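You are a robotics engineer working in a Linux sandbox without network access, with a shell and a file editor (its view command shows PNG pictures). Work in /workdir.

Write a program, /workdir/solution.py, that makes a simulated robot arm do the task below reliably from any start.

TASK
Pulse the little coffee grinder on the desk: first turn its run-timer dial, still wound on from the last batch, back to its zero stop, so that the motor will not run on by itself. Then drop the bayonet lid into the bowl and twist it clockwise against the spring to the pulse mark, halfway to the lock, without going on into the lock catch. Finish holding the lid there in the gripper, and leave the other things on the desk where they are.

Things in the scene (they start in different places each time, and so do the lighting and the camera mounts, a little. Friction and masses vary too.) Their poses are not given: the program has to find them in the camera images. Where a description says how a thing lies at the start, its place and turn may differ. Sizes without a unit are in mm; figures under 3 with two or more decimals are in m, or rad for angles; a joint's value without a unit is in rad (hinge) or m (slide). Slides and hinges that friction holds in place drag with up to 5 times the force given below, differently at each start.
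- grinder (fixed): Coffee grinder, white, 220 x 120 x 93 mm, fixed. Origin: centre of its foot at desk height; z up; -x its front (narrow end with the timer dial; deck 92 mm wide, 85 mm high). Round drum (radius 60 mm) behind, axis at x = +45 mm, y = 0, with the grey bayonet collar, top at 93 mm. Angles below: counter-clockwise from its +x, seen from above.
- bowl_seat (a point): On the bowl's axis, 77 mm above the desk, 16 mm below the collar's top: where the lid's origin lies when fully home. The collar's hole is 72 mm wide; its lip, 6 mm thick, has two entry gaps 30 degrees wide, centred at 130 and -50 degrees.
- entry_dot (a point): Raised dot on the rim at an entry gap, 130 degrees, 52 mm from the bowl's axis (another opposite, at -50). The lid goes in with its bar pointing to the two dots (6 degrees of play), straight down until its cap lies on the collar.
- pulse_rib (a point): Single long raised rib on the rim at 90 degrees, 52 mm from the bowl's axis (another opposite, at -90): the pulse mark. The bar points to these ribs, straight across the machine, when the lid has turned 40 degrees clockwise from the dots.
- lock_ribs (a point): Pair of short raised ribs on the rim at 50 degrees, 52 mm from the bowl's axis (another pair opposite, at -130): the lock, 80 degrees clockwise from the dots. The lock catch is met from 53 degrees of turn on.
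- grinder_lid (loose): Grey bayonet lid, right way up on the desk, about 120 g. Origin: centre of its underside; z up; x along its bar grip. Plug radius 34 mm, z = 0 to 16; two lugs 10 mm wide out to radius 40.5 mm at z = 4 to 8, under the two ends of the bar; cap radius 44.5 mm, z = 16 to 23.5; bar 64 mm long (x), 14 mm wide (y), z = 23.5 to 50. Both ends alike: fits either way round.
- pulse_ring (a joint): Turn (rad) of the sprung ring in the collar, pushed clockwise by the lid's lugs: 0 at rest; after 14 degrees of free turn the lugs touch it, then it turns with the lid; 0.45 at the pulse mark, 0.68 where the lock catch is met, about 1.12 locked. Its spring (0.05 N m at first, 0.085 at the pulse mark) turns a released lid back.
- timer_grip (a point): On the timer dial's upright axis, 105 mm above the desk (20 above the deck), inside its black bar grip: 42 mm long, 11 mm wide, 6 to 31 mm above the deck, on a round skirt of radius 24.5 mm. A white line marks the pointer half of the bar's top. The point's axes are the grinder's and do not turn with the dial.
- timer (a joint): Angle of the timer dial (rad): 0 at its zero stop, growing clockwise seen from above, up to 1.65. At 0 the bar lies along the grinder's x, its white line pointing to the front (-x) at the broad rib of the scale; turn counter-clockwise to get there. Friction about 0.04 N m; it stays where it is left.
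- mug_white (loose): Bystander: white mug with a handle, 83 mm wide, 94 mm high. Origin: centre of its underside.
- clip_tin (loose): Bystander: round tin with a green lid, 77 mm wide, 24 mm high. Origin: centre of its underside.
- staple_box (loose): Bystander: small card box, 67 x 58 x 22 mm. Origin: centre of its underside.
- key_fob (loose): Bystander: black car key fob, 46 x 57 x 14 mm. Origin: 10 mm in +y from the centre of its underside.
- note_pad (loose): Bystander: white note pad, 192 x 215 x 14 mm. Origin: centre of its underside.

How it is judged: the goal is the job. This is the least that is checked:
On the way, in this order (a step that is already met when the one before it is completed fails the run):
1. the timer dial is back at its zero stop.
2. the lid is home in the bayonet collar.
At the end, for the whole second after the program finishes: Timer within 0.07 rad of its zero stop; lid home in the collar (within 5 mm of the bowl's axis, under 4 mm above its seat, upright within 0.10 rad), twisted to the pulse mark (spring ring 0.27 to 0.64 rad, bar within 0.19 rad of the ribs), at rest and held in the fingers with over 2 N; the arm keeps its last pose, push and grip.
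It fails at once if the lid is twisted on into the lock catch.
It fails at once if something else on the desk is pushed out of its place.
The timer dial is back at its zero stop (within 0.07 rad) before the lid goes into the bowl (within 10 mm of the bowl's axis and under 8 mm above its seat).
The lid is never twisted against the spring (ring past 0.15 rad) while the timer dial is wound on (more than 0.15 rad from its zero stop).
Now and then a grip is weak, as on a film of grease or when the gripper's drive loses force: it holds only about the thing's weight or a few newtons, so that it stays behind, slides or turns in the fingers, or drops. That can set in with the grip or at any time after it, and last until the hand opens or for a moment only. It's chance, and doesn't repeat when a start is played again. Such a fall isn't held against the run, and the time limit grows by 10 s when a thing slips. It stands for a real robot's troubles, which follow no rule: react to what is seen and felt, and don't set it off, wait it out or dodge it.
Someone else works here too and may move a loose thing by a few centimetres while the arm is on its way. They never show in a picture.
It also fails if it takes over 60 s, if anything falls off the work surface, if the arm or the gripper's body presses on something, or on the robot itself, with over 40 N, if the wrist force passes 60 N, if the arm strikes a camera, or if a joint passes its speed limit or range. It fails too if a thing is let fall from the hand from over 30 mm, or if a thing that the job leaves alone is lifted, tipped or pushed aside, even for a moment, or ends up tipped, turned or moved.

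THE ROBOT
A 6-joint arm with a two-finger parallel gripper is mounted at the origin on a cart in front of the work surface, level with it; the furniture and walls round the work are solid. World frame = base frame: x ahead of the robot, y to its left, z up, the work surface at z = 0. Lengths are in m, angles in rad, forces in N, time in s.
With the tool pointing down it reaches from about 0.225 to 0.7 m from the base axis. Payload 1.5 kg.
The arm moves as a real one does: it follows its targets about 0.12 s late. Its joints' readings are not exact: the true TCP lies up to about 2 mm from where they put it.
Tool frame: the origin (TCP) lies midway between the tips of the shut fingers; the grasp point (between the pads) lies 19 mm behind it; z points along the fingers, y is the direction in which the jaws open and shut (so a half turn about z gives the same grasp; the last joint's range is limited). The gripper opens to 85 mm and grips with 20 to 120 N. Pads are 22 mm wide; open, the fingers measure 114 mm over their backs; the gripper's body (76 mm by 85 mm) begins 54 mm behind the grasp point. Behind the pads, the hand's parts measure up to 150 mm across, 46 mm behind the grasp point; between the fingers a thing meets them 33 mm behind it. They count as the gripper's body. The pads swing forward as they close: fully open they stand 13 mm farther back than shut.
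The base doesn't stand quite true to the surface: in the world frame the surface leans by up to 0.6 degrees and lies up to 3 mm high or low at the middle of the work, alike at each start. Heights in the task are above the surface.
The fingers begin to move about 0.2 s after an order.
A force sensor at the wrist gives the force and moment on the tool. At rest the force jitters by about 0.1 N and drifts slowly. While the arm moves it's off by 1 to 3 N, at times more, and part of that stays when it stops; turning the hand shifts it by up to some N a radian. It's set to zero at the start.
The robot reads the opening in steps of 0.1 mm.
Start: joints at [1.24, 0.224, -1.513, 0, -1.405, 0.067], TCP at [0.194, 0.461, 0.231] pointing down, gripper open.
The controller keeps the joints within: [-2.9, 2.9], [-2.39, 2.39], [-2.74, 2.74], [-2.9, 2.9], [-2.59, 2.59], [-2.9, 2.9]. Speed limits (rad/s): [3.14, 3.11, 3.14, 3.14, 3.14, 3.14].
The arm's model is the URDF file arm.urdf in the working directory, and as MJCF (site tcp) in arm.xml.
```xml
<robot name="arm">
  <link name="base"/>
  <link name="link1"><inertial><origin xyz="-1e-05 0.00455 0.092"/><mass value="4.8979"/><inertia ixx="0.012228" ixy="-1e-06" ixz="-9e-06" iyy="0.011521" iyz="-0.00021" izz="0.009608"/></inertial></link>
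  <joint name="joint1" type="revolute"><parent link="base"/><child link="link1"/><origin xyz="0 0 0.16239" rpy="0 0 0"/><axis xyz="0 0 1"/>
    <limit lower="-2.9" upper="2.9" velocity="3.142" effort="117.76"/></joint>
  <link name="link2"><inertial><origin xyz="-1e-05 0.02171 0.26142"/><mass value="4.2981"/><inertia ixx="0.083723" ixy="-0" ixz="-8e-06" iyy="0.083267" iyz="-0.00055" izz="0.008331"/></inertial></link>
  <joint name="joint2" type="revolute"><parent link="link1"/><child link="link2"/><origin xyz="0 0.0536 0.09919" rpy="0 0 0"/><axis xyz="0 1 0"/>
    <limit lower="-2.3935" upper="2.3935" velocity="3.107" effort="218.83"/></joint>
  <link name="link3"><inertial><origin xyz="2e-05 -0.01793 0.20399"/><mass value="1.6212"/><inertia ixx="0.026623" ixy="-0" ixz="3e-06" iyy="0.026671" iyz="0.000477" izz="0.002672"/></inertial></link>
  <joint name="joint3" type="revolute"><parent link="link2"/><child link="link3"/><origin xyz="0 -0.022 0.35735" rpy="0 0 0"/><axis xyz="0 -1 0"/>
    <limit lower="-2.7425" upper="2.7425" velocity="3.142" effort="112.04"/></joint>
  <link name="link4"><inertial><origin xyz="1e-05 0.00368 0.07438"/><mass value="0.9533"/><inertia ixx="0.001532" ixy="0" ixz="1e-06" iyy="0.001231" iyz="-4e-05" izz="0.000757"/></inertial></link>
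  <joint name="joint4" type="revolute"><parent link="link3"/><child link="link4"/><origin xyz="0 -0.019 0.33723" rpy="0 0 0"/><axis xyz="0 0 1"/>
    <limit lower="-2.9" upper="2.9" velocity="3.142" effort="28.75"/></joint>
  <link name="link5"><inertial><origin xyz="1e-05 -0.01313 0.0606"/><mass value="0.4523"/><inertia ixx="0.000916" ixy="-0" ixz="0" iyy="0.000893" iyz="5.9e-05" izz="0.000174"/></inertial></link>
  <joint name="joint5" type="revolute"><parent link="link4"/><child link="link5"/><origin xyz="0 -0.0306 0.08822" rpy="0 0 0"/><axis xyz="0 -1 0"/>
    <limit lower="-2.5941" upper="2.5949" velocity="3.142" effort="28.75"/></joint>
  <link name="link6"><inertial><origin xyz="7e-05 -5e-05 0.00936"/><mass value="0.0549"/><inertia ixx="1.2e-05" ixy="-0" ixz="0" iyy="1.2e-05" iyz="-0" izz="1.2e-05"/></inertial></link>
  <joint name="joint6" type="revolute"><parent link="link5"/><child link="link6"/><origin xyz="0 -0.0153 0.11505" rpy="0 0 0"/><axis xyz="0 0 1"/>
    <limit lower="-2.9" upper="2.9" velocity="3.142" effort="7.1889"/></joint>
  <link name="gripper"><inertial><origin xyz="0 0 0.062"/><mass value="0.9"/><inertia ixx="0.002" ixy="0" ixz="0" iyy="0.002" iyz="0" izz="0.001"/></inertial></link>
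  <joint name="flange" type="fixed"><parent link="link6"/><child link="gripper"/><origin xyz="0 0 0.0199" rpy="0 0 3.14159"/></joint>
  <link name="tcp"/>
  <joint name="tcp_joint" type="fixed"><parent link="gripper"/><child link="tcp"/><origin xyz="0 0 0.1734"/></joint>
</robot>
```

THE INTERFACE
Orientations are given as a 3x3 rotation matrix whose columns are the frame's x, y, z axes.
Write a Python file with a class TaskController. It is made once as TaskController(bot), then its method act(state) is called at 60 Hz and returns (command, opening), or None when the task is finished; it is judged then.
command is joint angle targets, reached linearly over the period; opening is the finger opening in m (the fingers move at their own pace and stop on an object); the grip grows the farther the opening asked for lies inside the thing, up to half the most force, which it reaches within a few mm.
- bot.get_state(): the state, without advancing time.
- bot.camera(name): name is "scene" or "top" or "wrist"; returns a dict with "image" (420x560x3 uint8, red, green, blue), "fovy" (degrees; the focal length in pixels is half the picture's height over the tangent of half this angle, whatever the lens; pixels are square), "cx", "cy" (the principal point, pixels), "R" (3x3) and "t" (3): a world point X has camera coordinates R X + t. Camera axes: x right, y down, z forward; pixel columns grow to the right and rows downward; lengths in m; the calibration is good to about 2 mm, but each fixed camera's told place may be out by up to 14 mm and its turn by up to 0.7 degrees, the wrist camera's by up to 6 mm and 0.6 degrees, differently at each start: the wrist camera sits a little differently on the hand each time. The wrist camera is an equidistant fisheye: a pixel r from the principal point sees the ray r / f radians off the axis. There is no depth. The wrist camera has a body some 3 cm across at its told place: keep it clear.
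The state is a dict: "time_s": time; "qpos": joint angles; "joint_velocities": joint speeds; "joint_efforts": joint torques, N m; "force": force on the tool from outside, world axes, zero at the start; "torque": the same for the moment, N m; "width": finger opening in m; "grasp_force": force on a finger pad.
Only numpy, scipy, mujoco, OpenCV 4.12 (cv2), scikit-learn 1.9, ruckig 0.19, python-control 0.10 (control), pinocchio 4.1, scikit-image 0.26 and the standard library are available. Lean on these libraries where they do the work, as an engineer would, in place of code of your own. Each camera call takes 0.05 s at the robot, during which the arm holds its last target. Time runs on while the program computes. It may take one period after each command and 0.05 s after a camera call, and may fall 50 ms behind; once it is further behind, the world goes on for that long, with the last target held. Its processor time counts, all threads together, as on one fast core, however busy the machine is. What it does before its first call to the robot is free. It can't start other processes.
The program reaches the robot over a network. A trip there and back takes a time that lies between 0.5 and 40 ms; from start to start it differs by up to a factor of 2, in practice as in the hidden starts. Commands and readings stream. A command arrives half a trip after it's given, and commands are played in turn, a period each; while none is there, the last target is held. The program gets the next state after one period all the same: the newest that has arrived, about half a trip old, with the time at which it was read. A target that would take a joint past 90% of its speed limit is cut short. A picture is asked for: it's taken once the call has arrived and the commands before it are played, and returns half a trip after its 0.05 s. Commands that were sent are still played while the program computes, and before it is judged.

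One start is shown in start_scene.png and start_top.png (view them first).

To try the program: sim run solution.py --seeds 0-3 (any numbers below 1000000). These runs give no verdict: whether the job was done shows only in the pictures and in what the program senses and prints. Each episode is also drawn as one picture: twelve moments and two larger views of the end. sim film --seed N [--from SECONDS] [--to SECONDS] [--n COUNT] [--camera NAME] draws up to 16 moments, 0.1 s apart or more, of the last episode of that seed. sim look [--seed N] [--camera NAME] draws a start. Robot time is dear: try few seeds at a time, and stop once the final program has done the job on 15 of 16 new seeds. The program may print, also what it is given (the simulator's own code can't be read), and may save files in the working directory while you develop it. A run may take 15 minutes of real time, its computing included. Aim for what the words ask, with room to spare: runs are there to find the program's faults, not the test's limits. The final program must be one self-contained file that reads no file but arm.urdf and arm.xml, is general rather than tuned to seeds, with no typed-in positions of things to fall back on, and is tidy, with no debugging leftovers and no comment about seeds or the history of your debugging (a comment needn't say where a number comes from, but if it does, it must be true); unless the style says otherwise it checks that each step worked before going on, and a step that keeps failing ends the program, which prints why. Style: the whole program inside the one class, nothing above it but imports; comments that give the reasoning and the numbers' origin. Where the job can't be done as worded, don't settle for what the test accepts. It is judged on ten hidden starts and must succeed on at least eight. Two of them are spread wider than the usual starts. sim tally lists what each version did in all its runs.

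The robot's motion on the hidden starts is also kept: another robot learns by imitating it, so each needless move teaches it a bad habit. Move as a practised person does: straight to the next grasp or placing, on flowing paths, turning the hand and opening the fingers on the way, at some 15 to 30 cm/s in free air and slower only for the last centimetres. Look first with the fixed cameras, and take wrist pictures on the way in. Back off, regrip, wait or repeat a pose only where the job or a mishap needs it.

View /workdir/start_scene.png

View /workdir/start_top.png

```bash
cd /workdir; ls -la; cat arm.xml; sim --help; nproc; python -V
```

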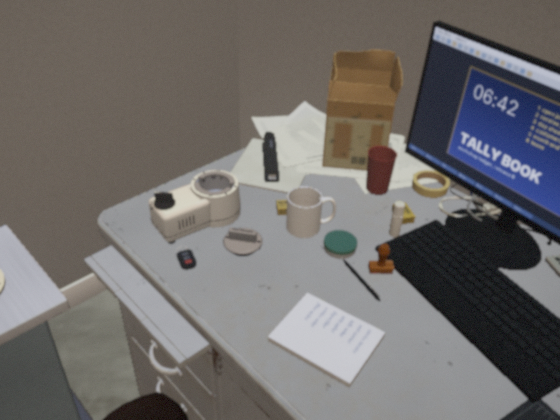

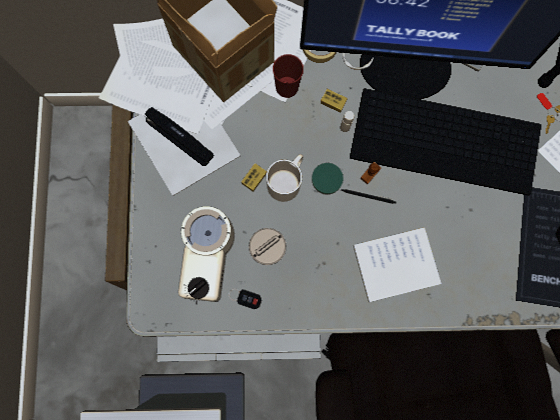

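```text
total 732
drwxr-xr-x  3 agent agent   4096 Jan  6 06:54 .
drwxr-xr-x 23 root  root    4096 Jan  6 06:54 ..
-rw-r--r--  1 agent agent   3036 Jan  1  1970 arm.urdf
-rw-r--r--  1 agent agent   2072 Jan  1  1970 arm.xml
drwxr-xr-x  2 agent agent   4096 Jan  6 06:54 pics
-rw-r--r--  1 agent agent 347000 Jan  1  1970 start_scene.png
-rw-r--r--  1 agent agent 378245 Jan  1  1970 start_top.png
<mujoco model="arm">
  <compiler angle="radian" eulerseq="XYZ"/>
  <worldbody>
    <body name="link1" pos="0 0 0.16239" euler="0 0 0">
      <joint name="joint1" axis="0 0 1" range="-2.9 2.9" armature="2.6"/>
      <inertial pos="-1e-05 0.00455 0.092" mass="4.8979" fullinertia="0.012228 0.011521 0.009608 -1e-06 -9e-06 -0.00021"/>
      <body name="link2" pos="0 0.0536 0.09919" euler="0 0 0">
        <joint name="joint2" axis="0 1 0" range="-2.3935 2.3935" armature="6.83"/>
        <inertial pos="-1e-05 0.02171 0.26142" mass="4.2981" fullinertia="0.083723 0.083267 0.008331 -0 -8e-06 -0.00055"/>
        <body name="link3" pos="0 -0.022 0.35735" euler="0 0 0">
          <joint name="joint3" axis="0 -1 0" range="-2.7425 2.7425" armature="2.36"/>
          <inertial pos="2e-05 -0.01793 0.20399" mass="1.6212" fullinertia="0.026623 0.026671 0.002672 -0 3e-06 0.000477"/>
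          <body name="link4" pos="0 -0.019 0.33723" euler="0 0 0">
            <joint name="joint4" axis="0 0 1" range="-2.9 2.9" armature="0.208"/>
            <inertial pos="1e-05 0.00368 0.07438" mass="0.9533" fullinertia="0.001532 0.001231 0.000757 0 1e-06 -4e-05"/>
            <body name="link5" pos="0 -0.0306 0.08822" euler="0 0 0">
              <joint name="joint5" axis="0 -1 0" range="-2.5941 2.5949" armature="0.203"/>
              <inertial pos="1e-05 -0.01313 0.0606" mass="0.4523" fullinertia="0.000916 0.000893 0.000174 -0 0 5.9e-05"/>
              <body name="link6" pos="0 -0.0153 0.11505" euler="0 0 0">
                <joint name="joint6" axis="0 0 1" range="-2.9 2.9" armature="0.0175"/>
                <inertial pos="7e-05 -5e-05 0.00936" mass="0.0549" fullinertia="1.2e-05 1.2e-05 1.2e-05 -0 0 -0"/>
                <body name="gripper" pos="0 0 0.0199" euler="0 0 3.14159">
                  <inertial pos="0 0 0.062" mass="0.9" diaginertia="0.002 0.002 0.001"/>
                  <site name="tcp" pos="0 0 0.1734"/>
                </body>
              </body>
            </body>
          </body>
        </body>
      </body>
    </body>
  </worldbody>
</mujoco>usage: sim [-h] {run,look,film,tally} ...

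positional arguments:
  {run,look,film,tally}

options:
  -h, --help            show this help message and exit
4
Python 3.13.15
```

```bash
cd /workdir; for c in run look film tally; do sim $c --help; done; ls pics; python -c "import matplotlib, PIL; print('ok')"
```

```text
usage: sim run [-h] [--seeds SEEDS] [--film] program

positional arguments:
  program

options:
  -h, --help     show this help message and exit
  --seeds SEEDS
  --film
usage: sim look [-h] [--seed SEED] [--camera CAMERA]

options:
  -h, --help       show this help message and exit
  --seed SEED
  --camera CAMERA
usage: sim film [-h] [--seed SEED] [--from START] [--to STOP] [--n N]
                [--camera CAMERA]

options:
  -h, --help       show this help message and exit
  --seed SEED
  --from START
  --to STOP
  --n N
  --camera CAMERA
usage: sim tally [-h] [program]

positional arguments:
  program

options:
  -h, --help  show this help message and exit
ok
```

```bash
cd /workdir; mkdir -p dev data; cat > dev/cap.py <<'E'
import numpy as np, pickle, time, os
class TaskController:
    def __init__(s, bot): s.bot=bot
    def act(s, st):
        d={n:s.bot.camera(n) for n in ("scene","top","wrist")}
        d['top2']=s.bot.camera('top')
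        d['state']=st
        i=len([f for f in os.listdir('/workdir/data') if f.startswith('cap')])
        pickle.dump(d,open(f'/workdir/data/cap{time.time_ns()}.pkl','wb'))
        print(st)
        for n in ("scene","top","wrist"): print(n,{k:v for k,v in d[n].items() if k!='image'}, -d[n]['R'].T@d[n]['t'])
        return None
E
sim run dev/cap.py --seeds 0-1; ls data pics; sim look --seed 2 --camera top; sim look --seed 3
```

```text
seed 0: ran (1.52 s)
  peaks (forces smoothed over 0.04 s; joint_speed as a share of its limit): {'wrist_N': 0.02, 'joint_speed': 0.0}
  printed:
    {'time_s': 0.0, 'qpos': array([ 1.23957213e+00,  2.24344934e-01, -1.51383021e+00,  1.19779109e-04,
           -1.40460218e+00,  6.65386180e-02]), 'joint_velocities': array([ 4.20051839e-04, -9.89338444e-05, -6.36209628e-04, -4.62671697e-04,
           -8.40120476e-04, -5.63994394e-05]), 'joint_efforts': array([ 8.55732202e-02, -1.81570494e+01,  1.70247948e+01, -5.73793817e-01,
            1.08606328e-02,  2.93041769e-03]), 'force': array([0., 0., 0.]), 'torque': array([-6.29018201e-05, -8.85048704e-04,  5.35375165e-04]), 'grasp_force': 0.0, 'width': 0.08544}
    scene {'fovy': 41.108388961023486, 'cx': 279.23646611101395, 'cy': 203.00561188116575, 'R': array([[ 0.71663692, -0.69699249, -0.02515931],
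           [-0.43449539, -0.41794209, -0.79783342],
           [ 0.54556877,  0.58268849, -0.60235276]]), 't': array([-0.63231683,  0.20030481,  1.17177588])} [-0.09911123 -1.03978459  0.84972364]
    top {'fovy': 39.61636605749952, 'cx': 282.06657001422195, 'cy': 204.594455885394, 'R': array([[-0.01018063, -0.9999159 ,  0.00803417],
           [-0.97847383,  0.0083055 , -0.20620373],
           [ 0.20611966, -0.00996051, -0.9784761 ]]), 't': array([-0.27317674,  0.62307657,  1.27662019])} [ 0.34374649 -0.26561294  1.3798178 ]
    wrist {'fovy': 65.570140170351, 'cx': 273.3072571105158, 'cy': 207.52968187614863, 'R': array([[ 9.21462080e-01, -3.88468014e-01, -4.86822232e-04],
           [-3.71934674e-01, -8.82604647e-01,  2.87530232e-01],
           [-1.12125970e-01, -2.64767140e-01, -9.57771439e-01]]), 't': array([-0.00495775,  0.44206869,  0.52295561])} [0.22762596 0.52670742 0.37376142]
seed 1: ran (1.52 s)
  peaks (forces smoothed over 0.04 s; joint_speed as a share of its limit): {'wrist_N': 0.02, 'joint_speed': 0.0}
  printed:
    {'time_s': 0.0, 'qpos': array([ 1.23960080e+00,  2.24371209e-01, -1.51387019e+00,  9.12409114e-05,
           -1.40459408e+00,  6.66144526e-02]), 'joint_velocities': array([-0.00020132,  0.00033909, -0.00050368, -0.0001261 ,  0.00088895,
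            0.00072762]), 'joint_efforts': array([ 8.71733069e-02, -1.81667251e+01,  1.70284468e+01, -5.72698032e-01,
            1.90143187e-02,  6.85019258e-03]), 'force': array([0., 0., 0.]), 'torque': array([0.01025822, 0.00683842, 0.00386541]), 'grasp_force': 0.0, 'width': 0.08544}
    scene {'fovy': 41.108388961023486, 'cx': 279.23646611101395, 'cy': 203.00561188116575, 'R': array([[ 0.72563257, -0.68807526,  0.00313279],
           [-0.40870292, -0.43466504, -0.80251369],
           [ 0.55355153,  0.58104969, -0.59662548]]), 't': array([-0.64620381,  0.20238667,  1.14006647])} [-0.07946299 -1.01910171  0.8446352 ]
    top {'fovy': 39.61636605749952, 'cx': 282.06657001422195, 'cy': 204.594455885394, 'R': array([[-0.01872721, -0.99980859,  0.0056641 ],
           [-0.98296909,  0.01737536, -0.18294769],
           [ 0.18281426, -0.00899374, -0.98310633]]), 't': array([-0.27482013,  0.58318759,  1.28242428])} [ 0.33366332 -0.27336683  1.36900886]
    wrist {'fovy': 65.570140170351, 'cx': 273.3072571105158, 'cy': 207.52968187614863, 'R': array([[ 9.21462137e-01, -3.88467879e-01, -4.86528319e-04],
           [-3.71934607e-01, -8.82604633e-01,  2.87530364e-01],
           [-1.12125723e-01, -2.64767387e-01, -9.57771399e-01]]), 't': array([-0.0049614 ,  0.44206831,  0.52295522])} [0.22762898 0.52670569 0.37376108]
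2 run
data:
cap1799218506298728725.pkl
cap1799218506406497032.pkl

pics:
picture: /workdir/pics/look_1.png
picture: /workdir/pics/look_2.png
```

```bash
cd /workdir; cat > dev/v.py <<'E'
import pickle,glob,cv2,numpy as np
rows=[]
for f in sorted(glob.glob('data/cap*')):
    d=pickle.load(open(f,'rb'))
    rows.append(np.hstack([d[n]['image'] for n in ('scene','top','wrist')]))
    print(np.std(d['top']['image'].astype(float)-d['top2']['image'])/1.41)
cv2.imwrite('pics/v.png',np.vstack(rows)[...,::-1])
E
python dev/v.py; python -c "
import cv2
print(cv2.imread('/workdir/pics/look_1.png').shape,cv2.imread('/workdir/pics/look_2.png').shape)"
```

View /workdir/pics/v.png

View /workdir/pics/look_1.png

```text
1.9906420806650313
1.9421976121919726
(420, 560, 3) (420, 560, 3)
```

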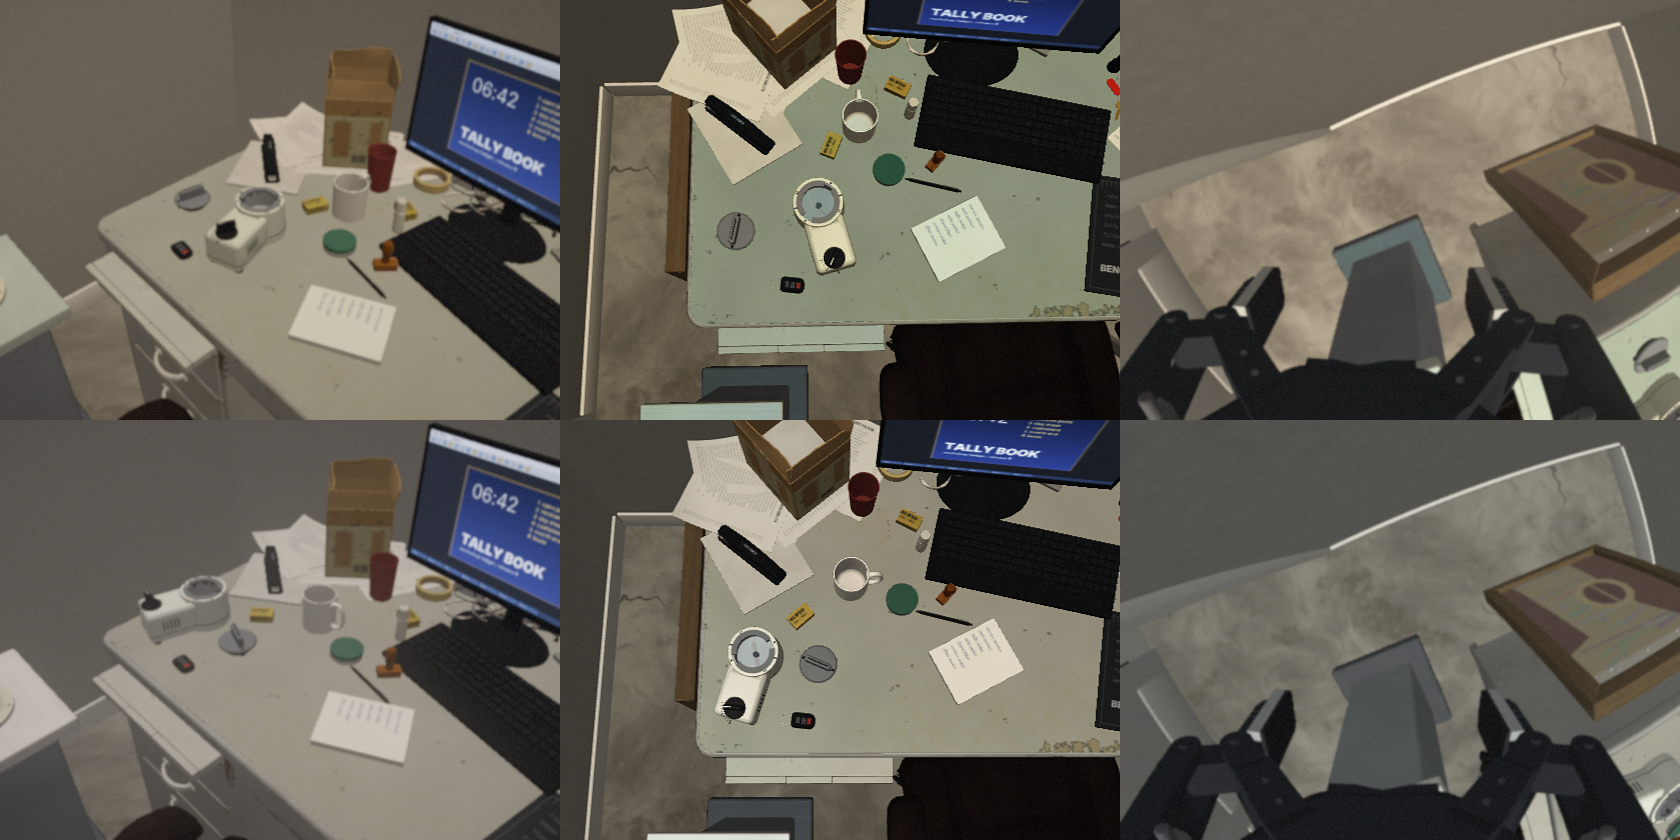

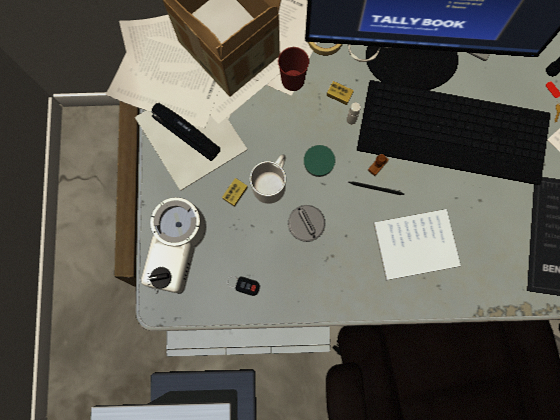

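```bash
cd /workdir; mkdir -p data/looks; for s in $(seq 4 27); do p=$(sim look --seed $s --camera top | awk '{print $2}'); mv $p data/looks/top_$s.png; done; python -c "
import cv2,numpy as np
ims=[cv2.resize(cv2.imread(f'data/looks/top_{s}.png')[110:350,100:400],None,fx=1.1,fy=1.1,interpolation=cv2.INTER_CUBIC) for s in range(4,28)]
cv2.imwrite('pics/v.png',np.vstack([np.hstack(ims[i:i+6]) for i in range(0,24,6)]))"
```

View /workdir/pics/v.png

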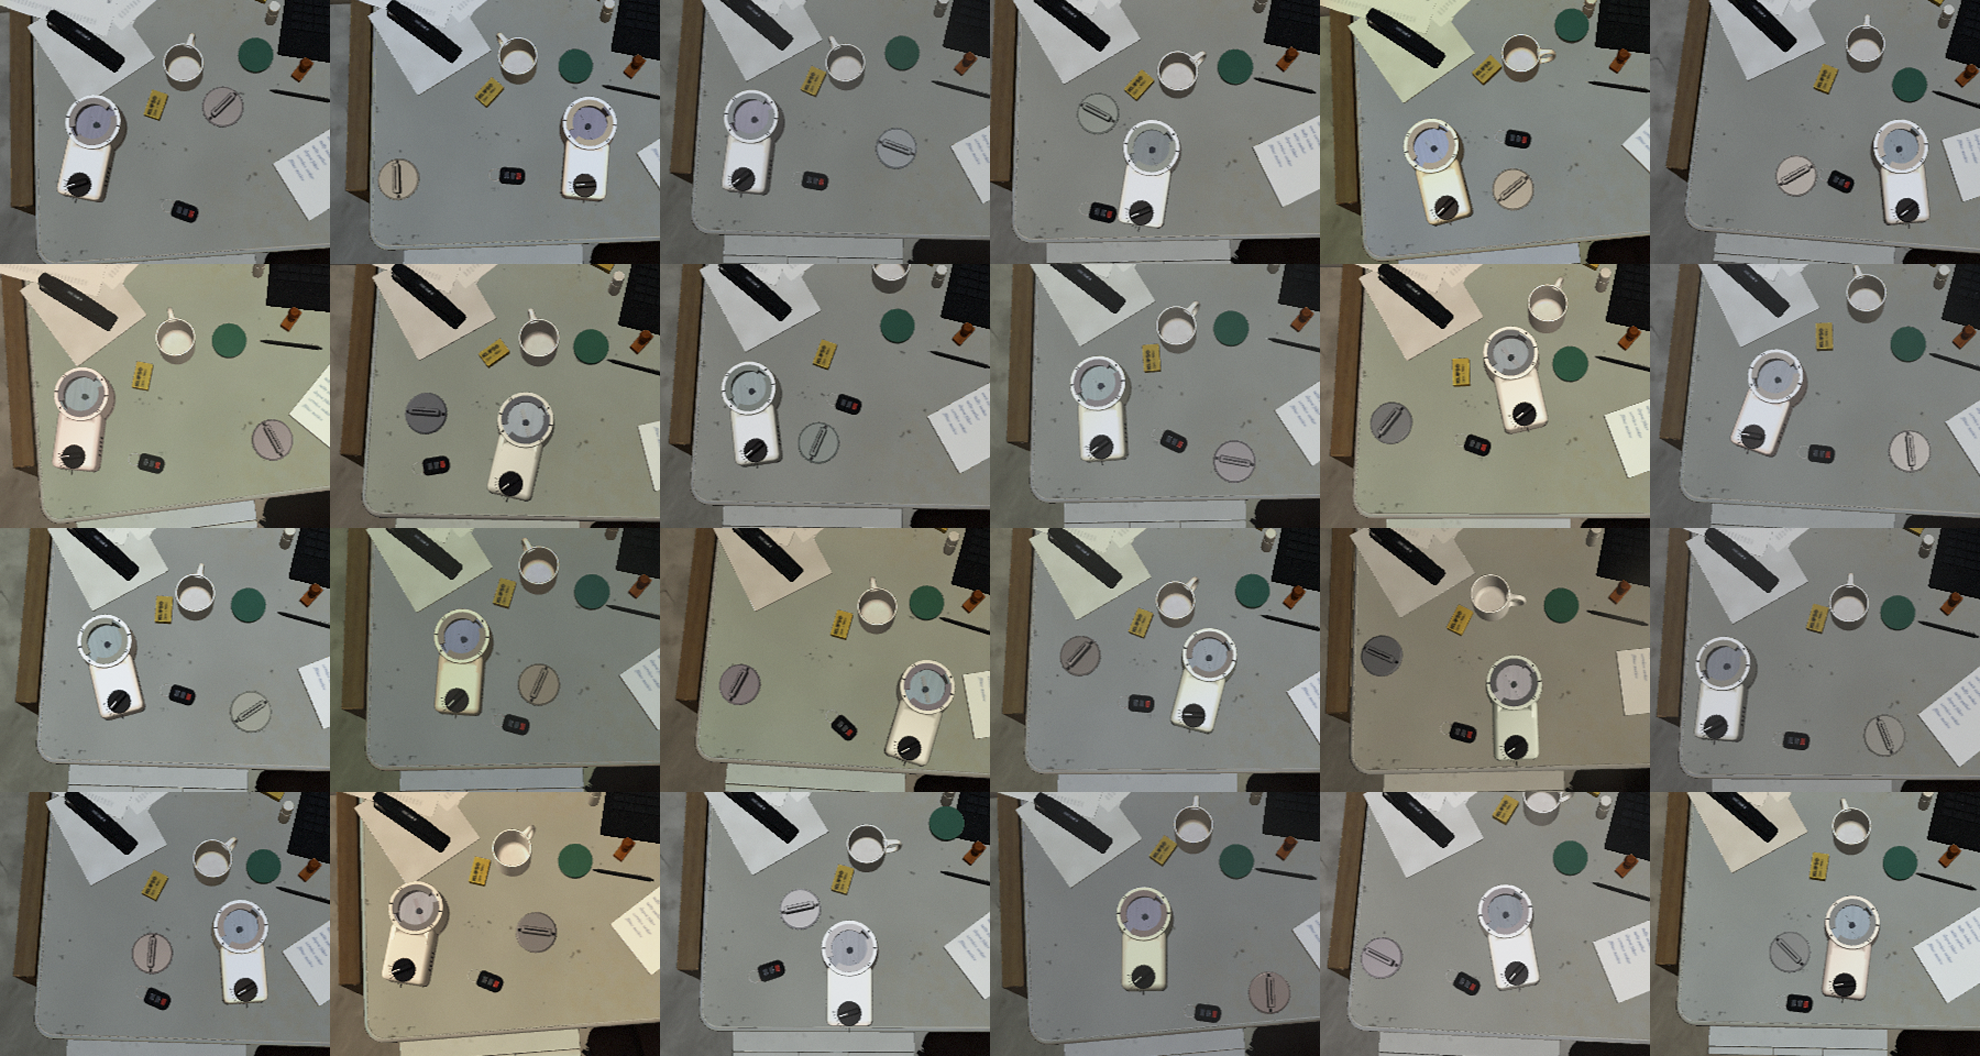

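```bash
cd /workdir; cat > dev/v2.py <<'E'
import pickle,glob,cv2,numpy as np
rows=[]
for f in sorted(glob.glob('data/cap*')):
    d=pickle.load(open(f,'rb'))
    c=d['top']; fo=210/np.tan(np.radians(c['fovy']/2))
    out=[]
    for z in (0.093,):
        xs=0.75-np.arange(900)*0.0005; ys=0.25-np.arange(1100)*0.0005
        X,Y=np.meshgrid(xs,ys,indexing='ij')
        P=np.stack([X,Y,np.full_like(X,z)],-1)@c['R'].T+c['t']
        u=(c['cx']+fo*P[...,0]/P[...,2]).astype('f4'); v=(c['cy']+fo*P[...,1]/P[...,2]).astype('f4')
        out.append(cv2.remap(c['image'],u,v,cv2.INTER_CUBIC))
    rows.append(np.hstack(out))
cv2.imwrite('pics/v.png',np.hstack(rows)[...,::-1])
E
python dev/v2.py
```

View /workdir/pics/v.png

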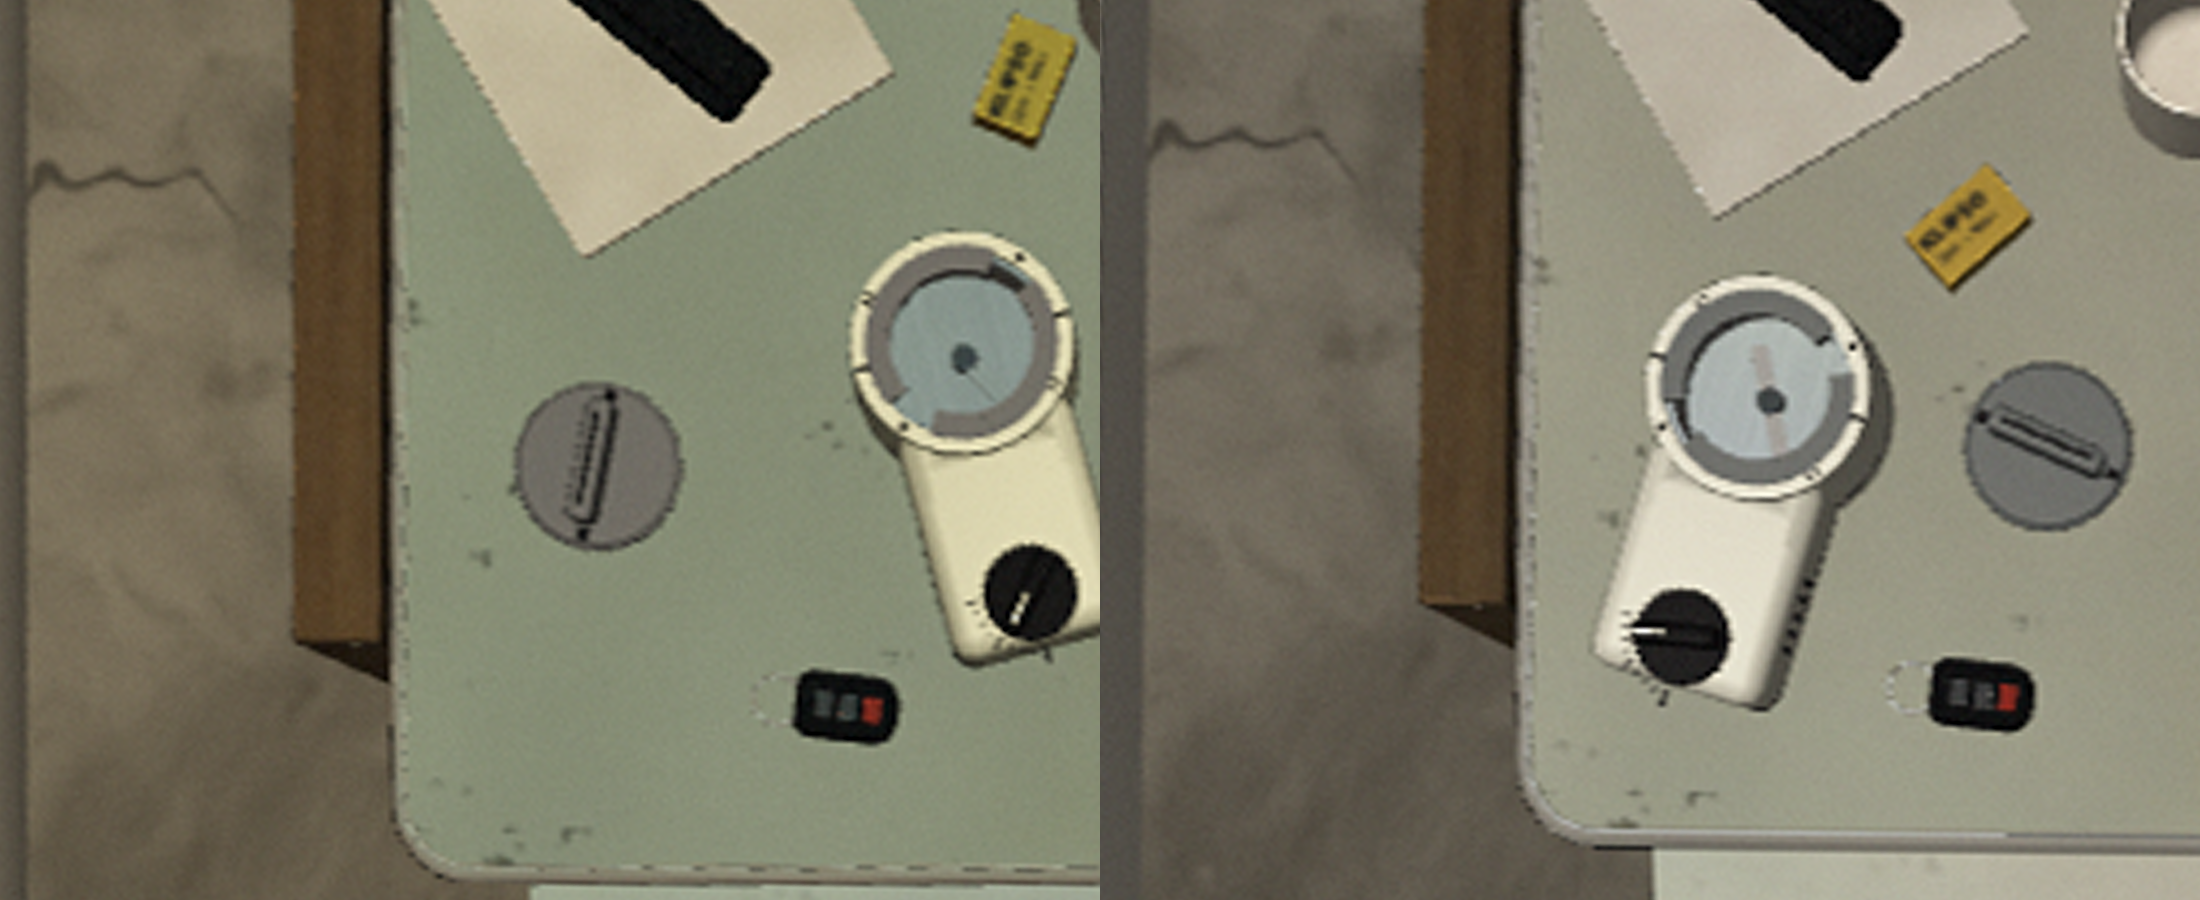

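```bash
cd /workdir; cat > dev/fly.py <<'E'
import numpy as np, pickle, time, mujoco, ruckig
from scipy.spatial.transform import Rotation as Ro
class TaskController:
    def __init__(s, bot):
        s.bot=bot; s.m=mujoco.MjModel.from_xml_path('arm.xml'); s.d=mujoco.MjData(s.m); s.g=None; s.pics=[]; s.log=[]
    def fk(s,q):
        s.d.qpos[:]=q; mujoco.mj_kinematics(s.m,s.d); mujoco.mj_comPos(s.m,s.d)
        return s.d.site_xpos[0].copy(), s.d.site_xmat[0].reshape(3,3).copy()
    def ik(s,p):
        c,n=np.cos(p[3]),np.sin(p[3]); R=np.array([[c,n,0],[n,-c,0],[0,0,-1.]]); J=np.zeros((6,6)); q=s.q.copy()
        for _ in range(3):
            x,r=s.fk(q); mujoco.mj_jacSite(s.m,s.d,J[:3],J[3:],0)
            q+=np.linalg.solve(J,np.r_[p[:3]-x,Ro.from_matrix(R@r.T).as_rotvec()])
        s.q=q; return q
    def shot(s,n='wrist'):
        c=s.bot.camera(n); c['name']=n; c['st']=s.st; c['st2']=s.bot.get_state(); s.pics.append(c)
    def go(s,p,every=0):
        s.i.target_position=list(p); k=0
        while True:
            r=s.otg.update(s.i,s.o); s.o.pass_to_input(s.i); yield s.ik(np.array(s.o.new_position)),s.w
            k+=1
            if every and k%every==0: s.shot()
            if r==ruckig.Result.Finished: break
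        for _ in range(20): yield s.q,s.w
        s.shot()
    def run(s):
        s.q=s.st['qpos'].copy(); x,R=s.fk(s.q); print(x,R); s.w=0.045
        s.otg=ruckig.Ruckig(4,1/60); s.i=ruckig.InputParameter(4); s.o=ruckig.OutputParameter(4)
        y0=np.arctan2(R[1,0],R[0,0]); off=y0-1.173
        s.i.current_position=[*x,y0]; s.i.max_velocity=[.3,.3,.3,1.5]; s.i.max_acceleration=[.8,.8,.8,4]; s.i.max_jerk=[5,5,5,30]
        s.shot('top'); s.shot('scene'); s.shot()
        yield from s.go([.454,-.265,.22,off-.5],every=25)
        yield from s.go([.454,-.265,.15,off-.5])
        yield from s.go([.50,-.25,.19,off+.3],every=20)
        yield from s.go([.579,-.231,.16,off-.6])
        yield from s.go([.517,-.05,.16,off],every=25)
        yield from s.go([.517,-.05,.08,off])
        s.shot('top'); s.shot('scene')
        pickle.dump((s.pics,s.log),open('/workdir/data/fly0.pkl','wb'))
    def act(s, st):
        s.st=st
        if s.g is None: s.g=s.run()
        r=next(s.g,None)
        if r is not None: s.log.append((st,r))
        return r
E
sim run dev/fly.py --seeds 0; cat > dev/v3.py <<'E'
import pickle,cv2,numpy as np
p,l=pickle.load(open('data/fly0.pkl','rb'))
ims=[c['image'] for c in p[5:]]
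print(len(ims))
while len(ims)%4: ims.append(ims[0]*0)
cv2.imwrite('pics/v.png',np.vstack([np.hstack(ims[i:i+4]) for i in range(0,len(ims),4)])[...,::-1])
E
python dev/v3.py
```

View /workdir/pics/v.png

```text
seed 0: stopped at 10.76 s: the force at the wrist passed 60 N (10.76 s)
  peaks (forces smoothed over 0.04 s; joint_speed as a share of its limit): {'wrist_N': 60.85, 'joint_speed': 0.48}
  printed:
    [0.19361272 0.46071613 0.23074035] [[ 3.87372376e-01  9.21923205e-01 -4.96962286e-04]
     [ 9.21922571e-01 -3.87372693e-01 -1.08185773e-03]
     [-1.18989937e-03 -3.90789469e-05 -9.99999291e-01]]
seed 0 drawn, picture: /workdir/pics/film_3_0.png
1 run
Traceback (most recent call last):
  File "/workdir/dev/v3.py", line 2, in <module>
    p,l=pickle.load(open('data/fly0.pkl','rb'))
                    ~~~~^^^^^^^^^^^^^^^^^^^^^^
FileNotFoundError: [Errno 2] No such file or directory: 'data/fly0.pkl'
```

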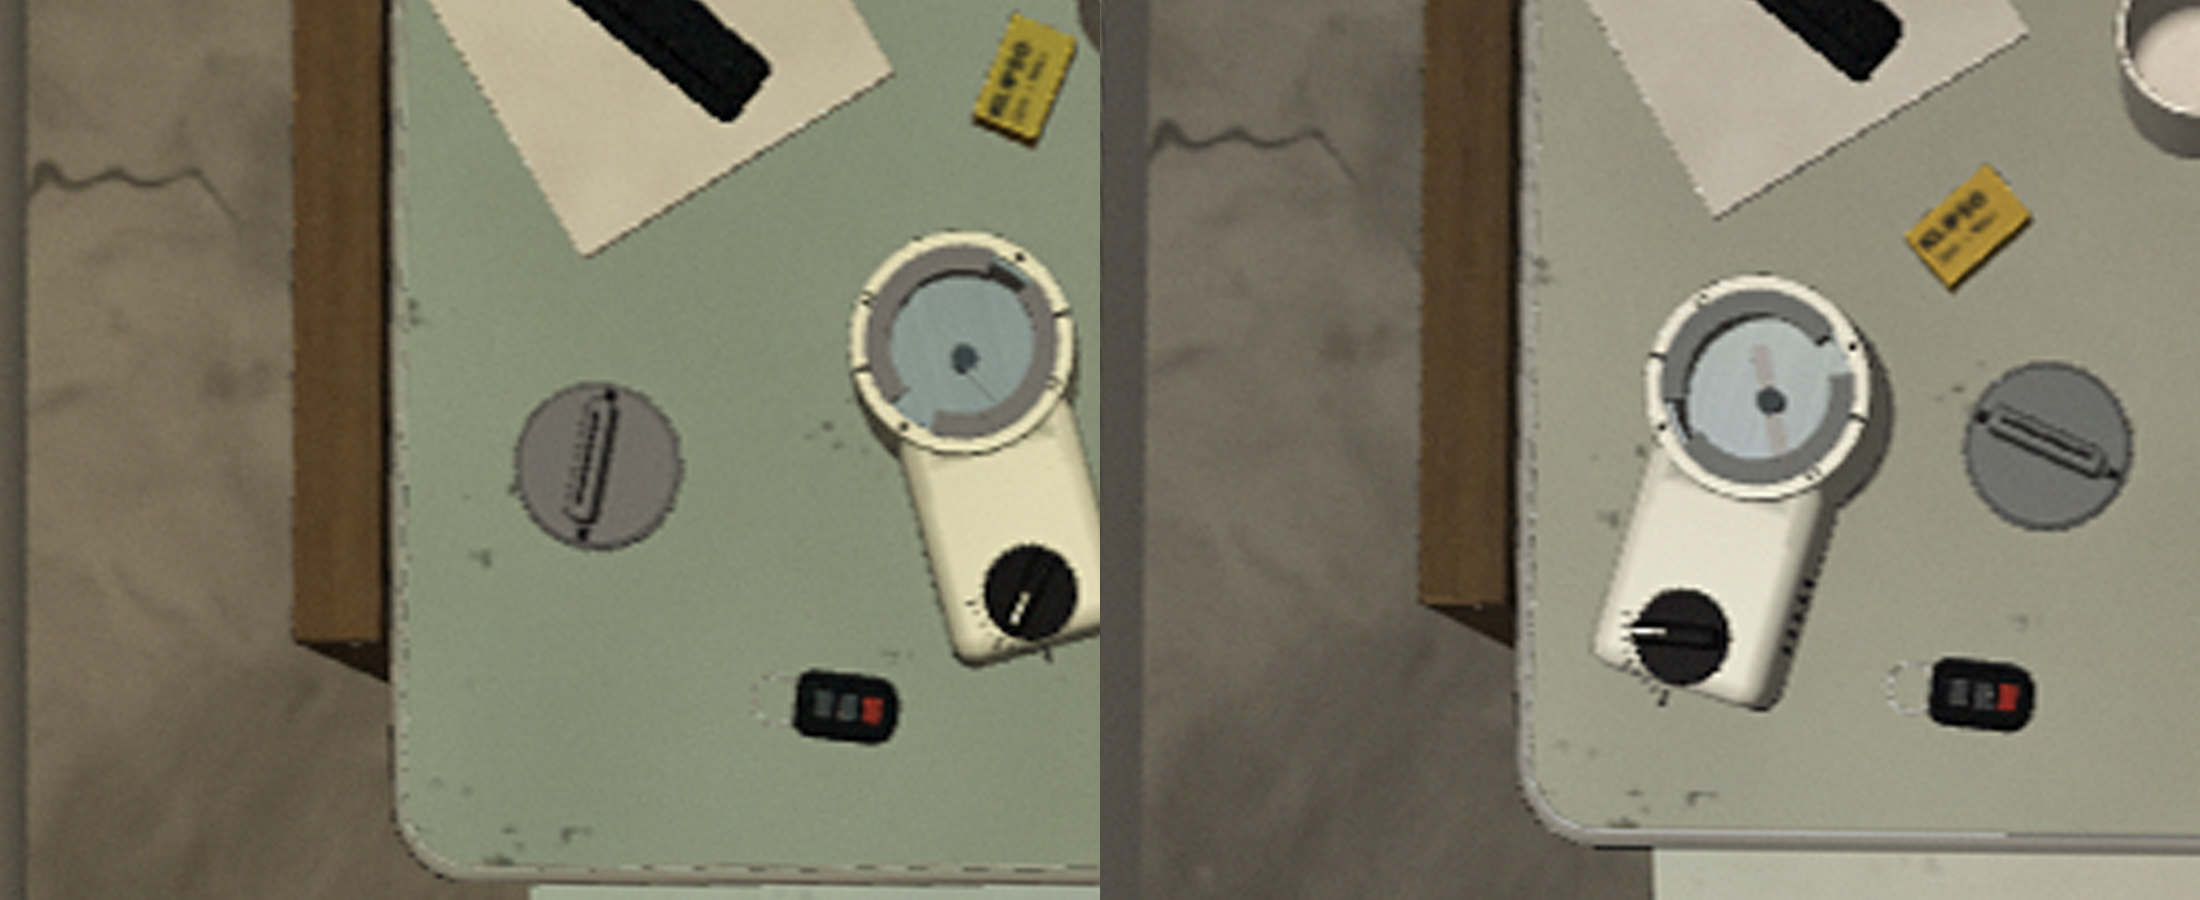

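View /workdir/pics/film_3_0.png

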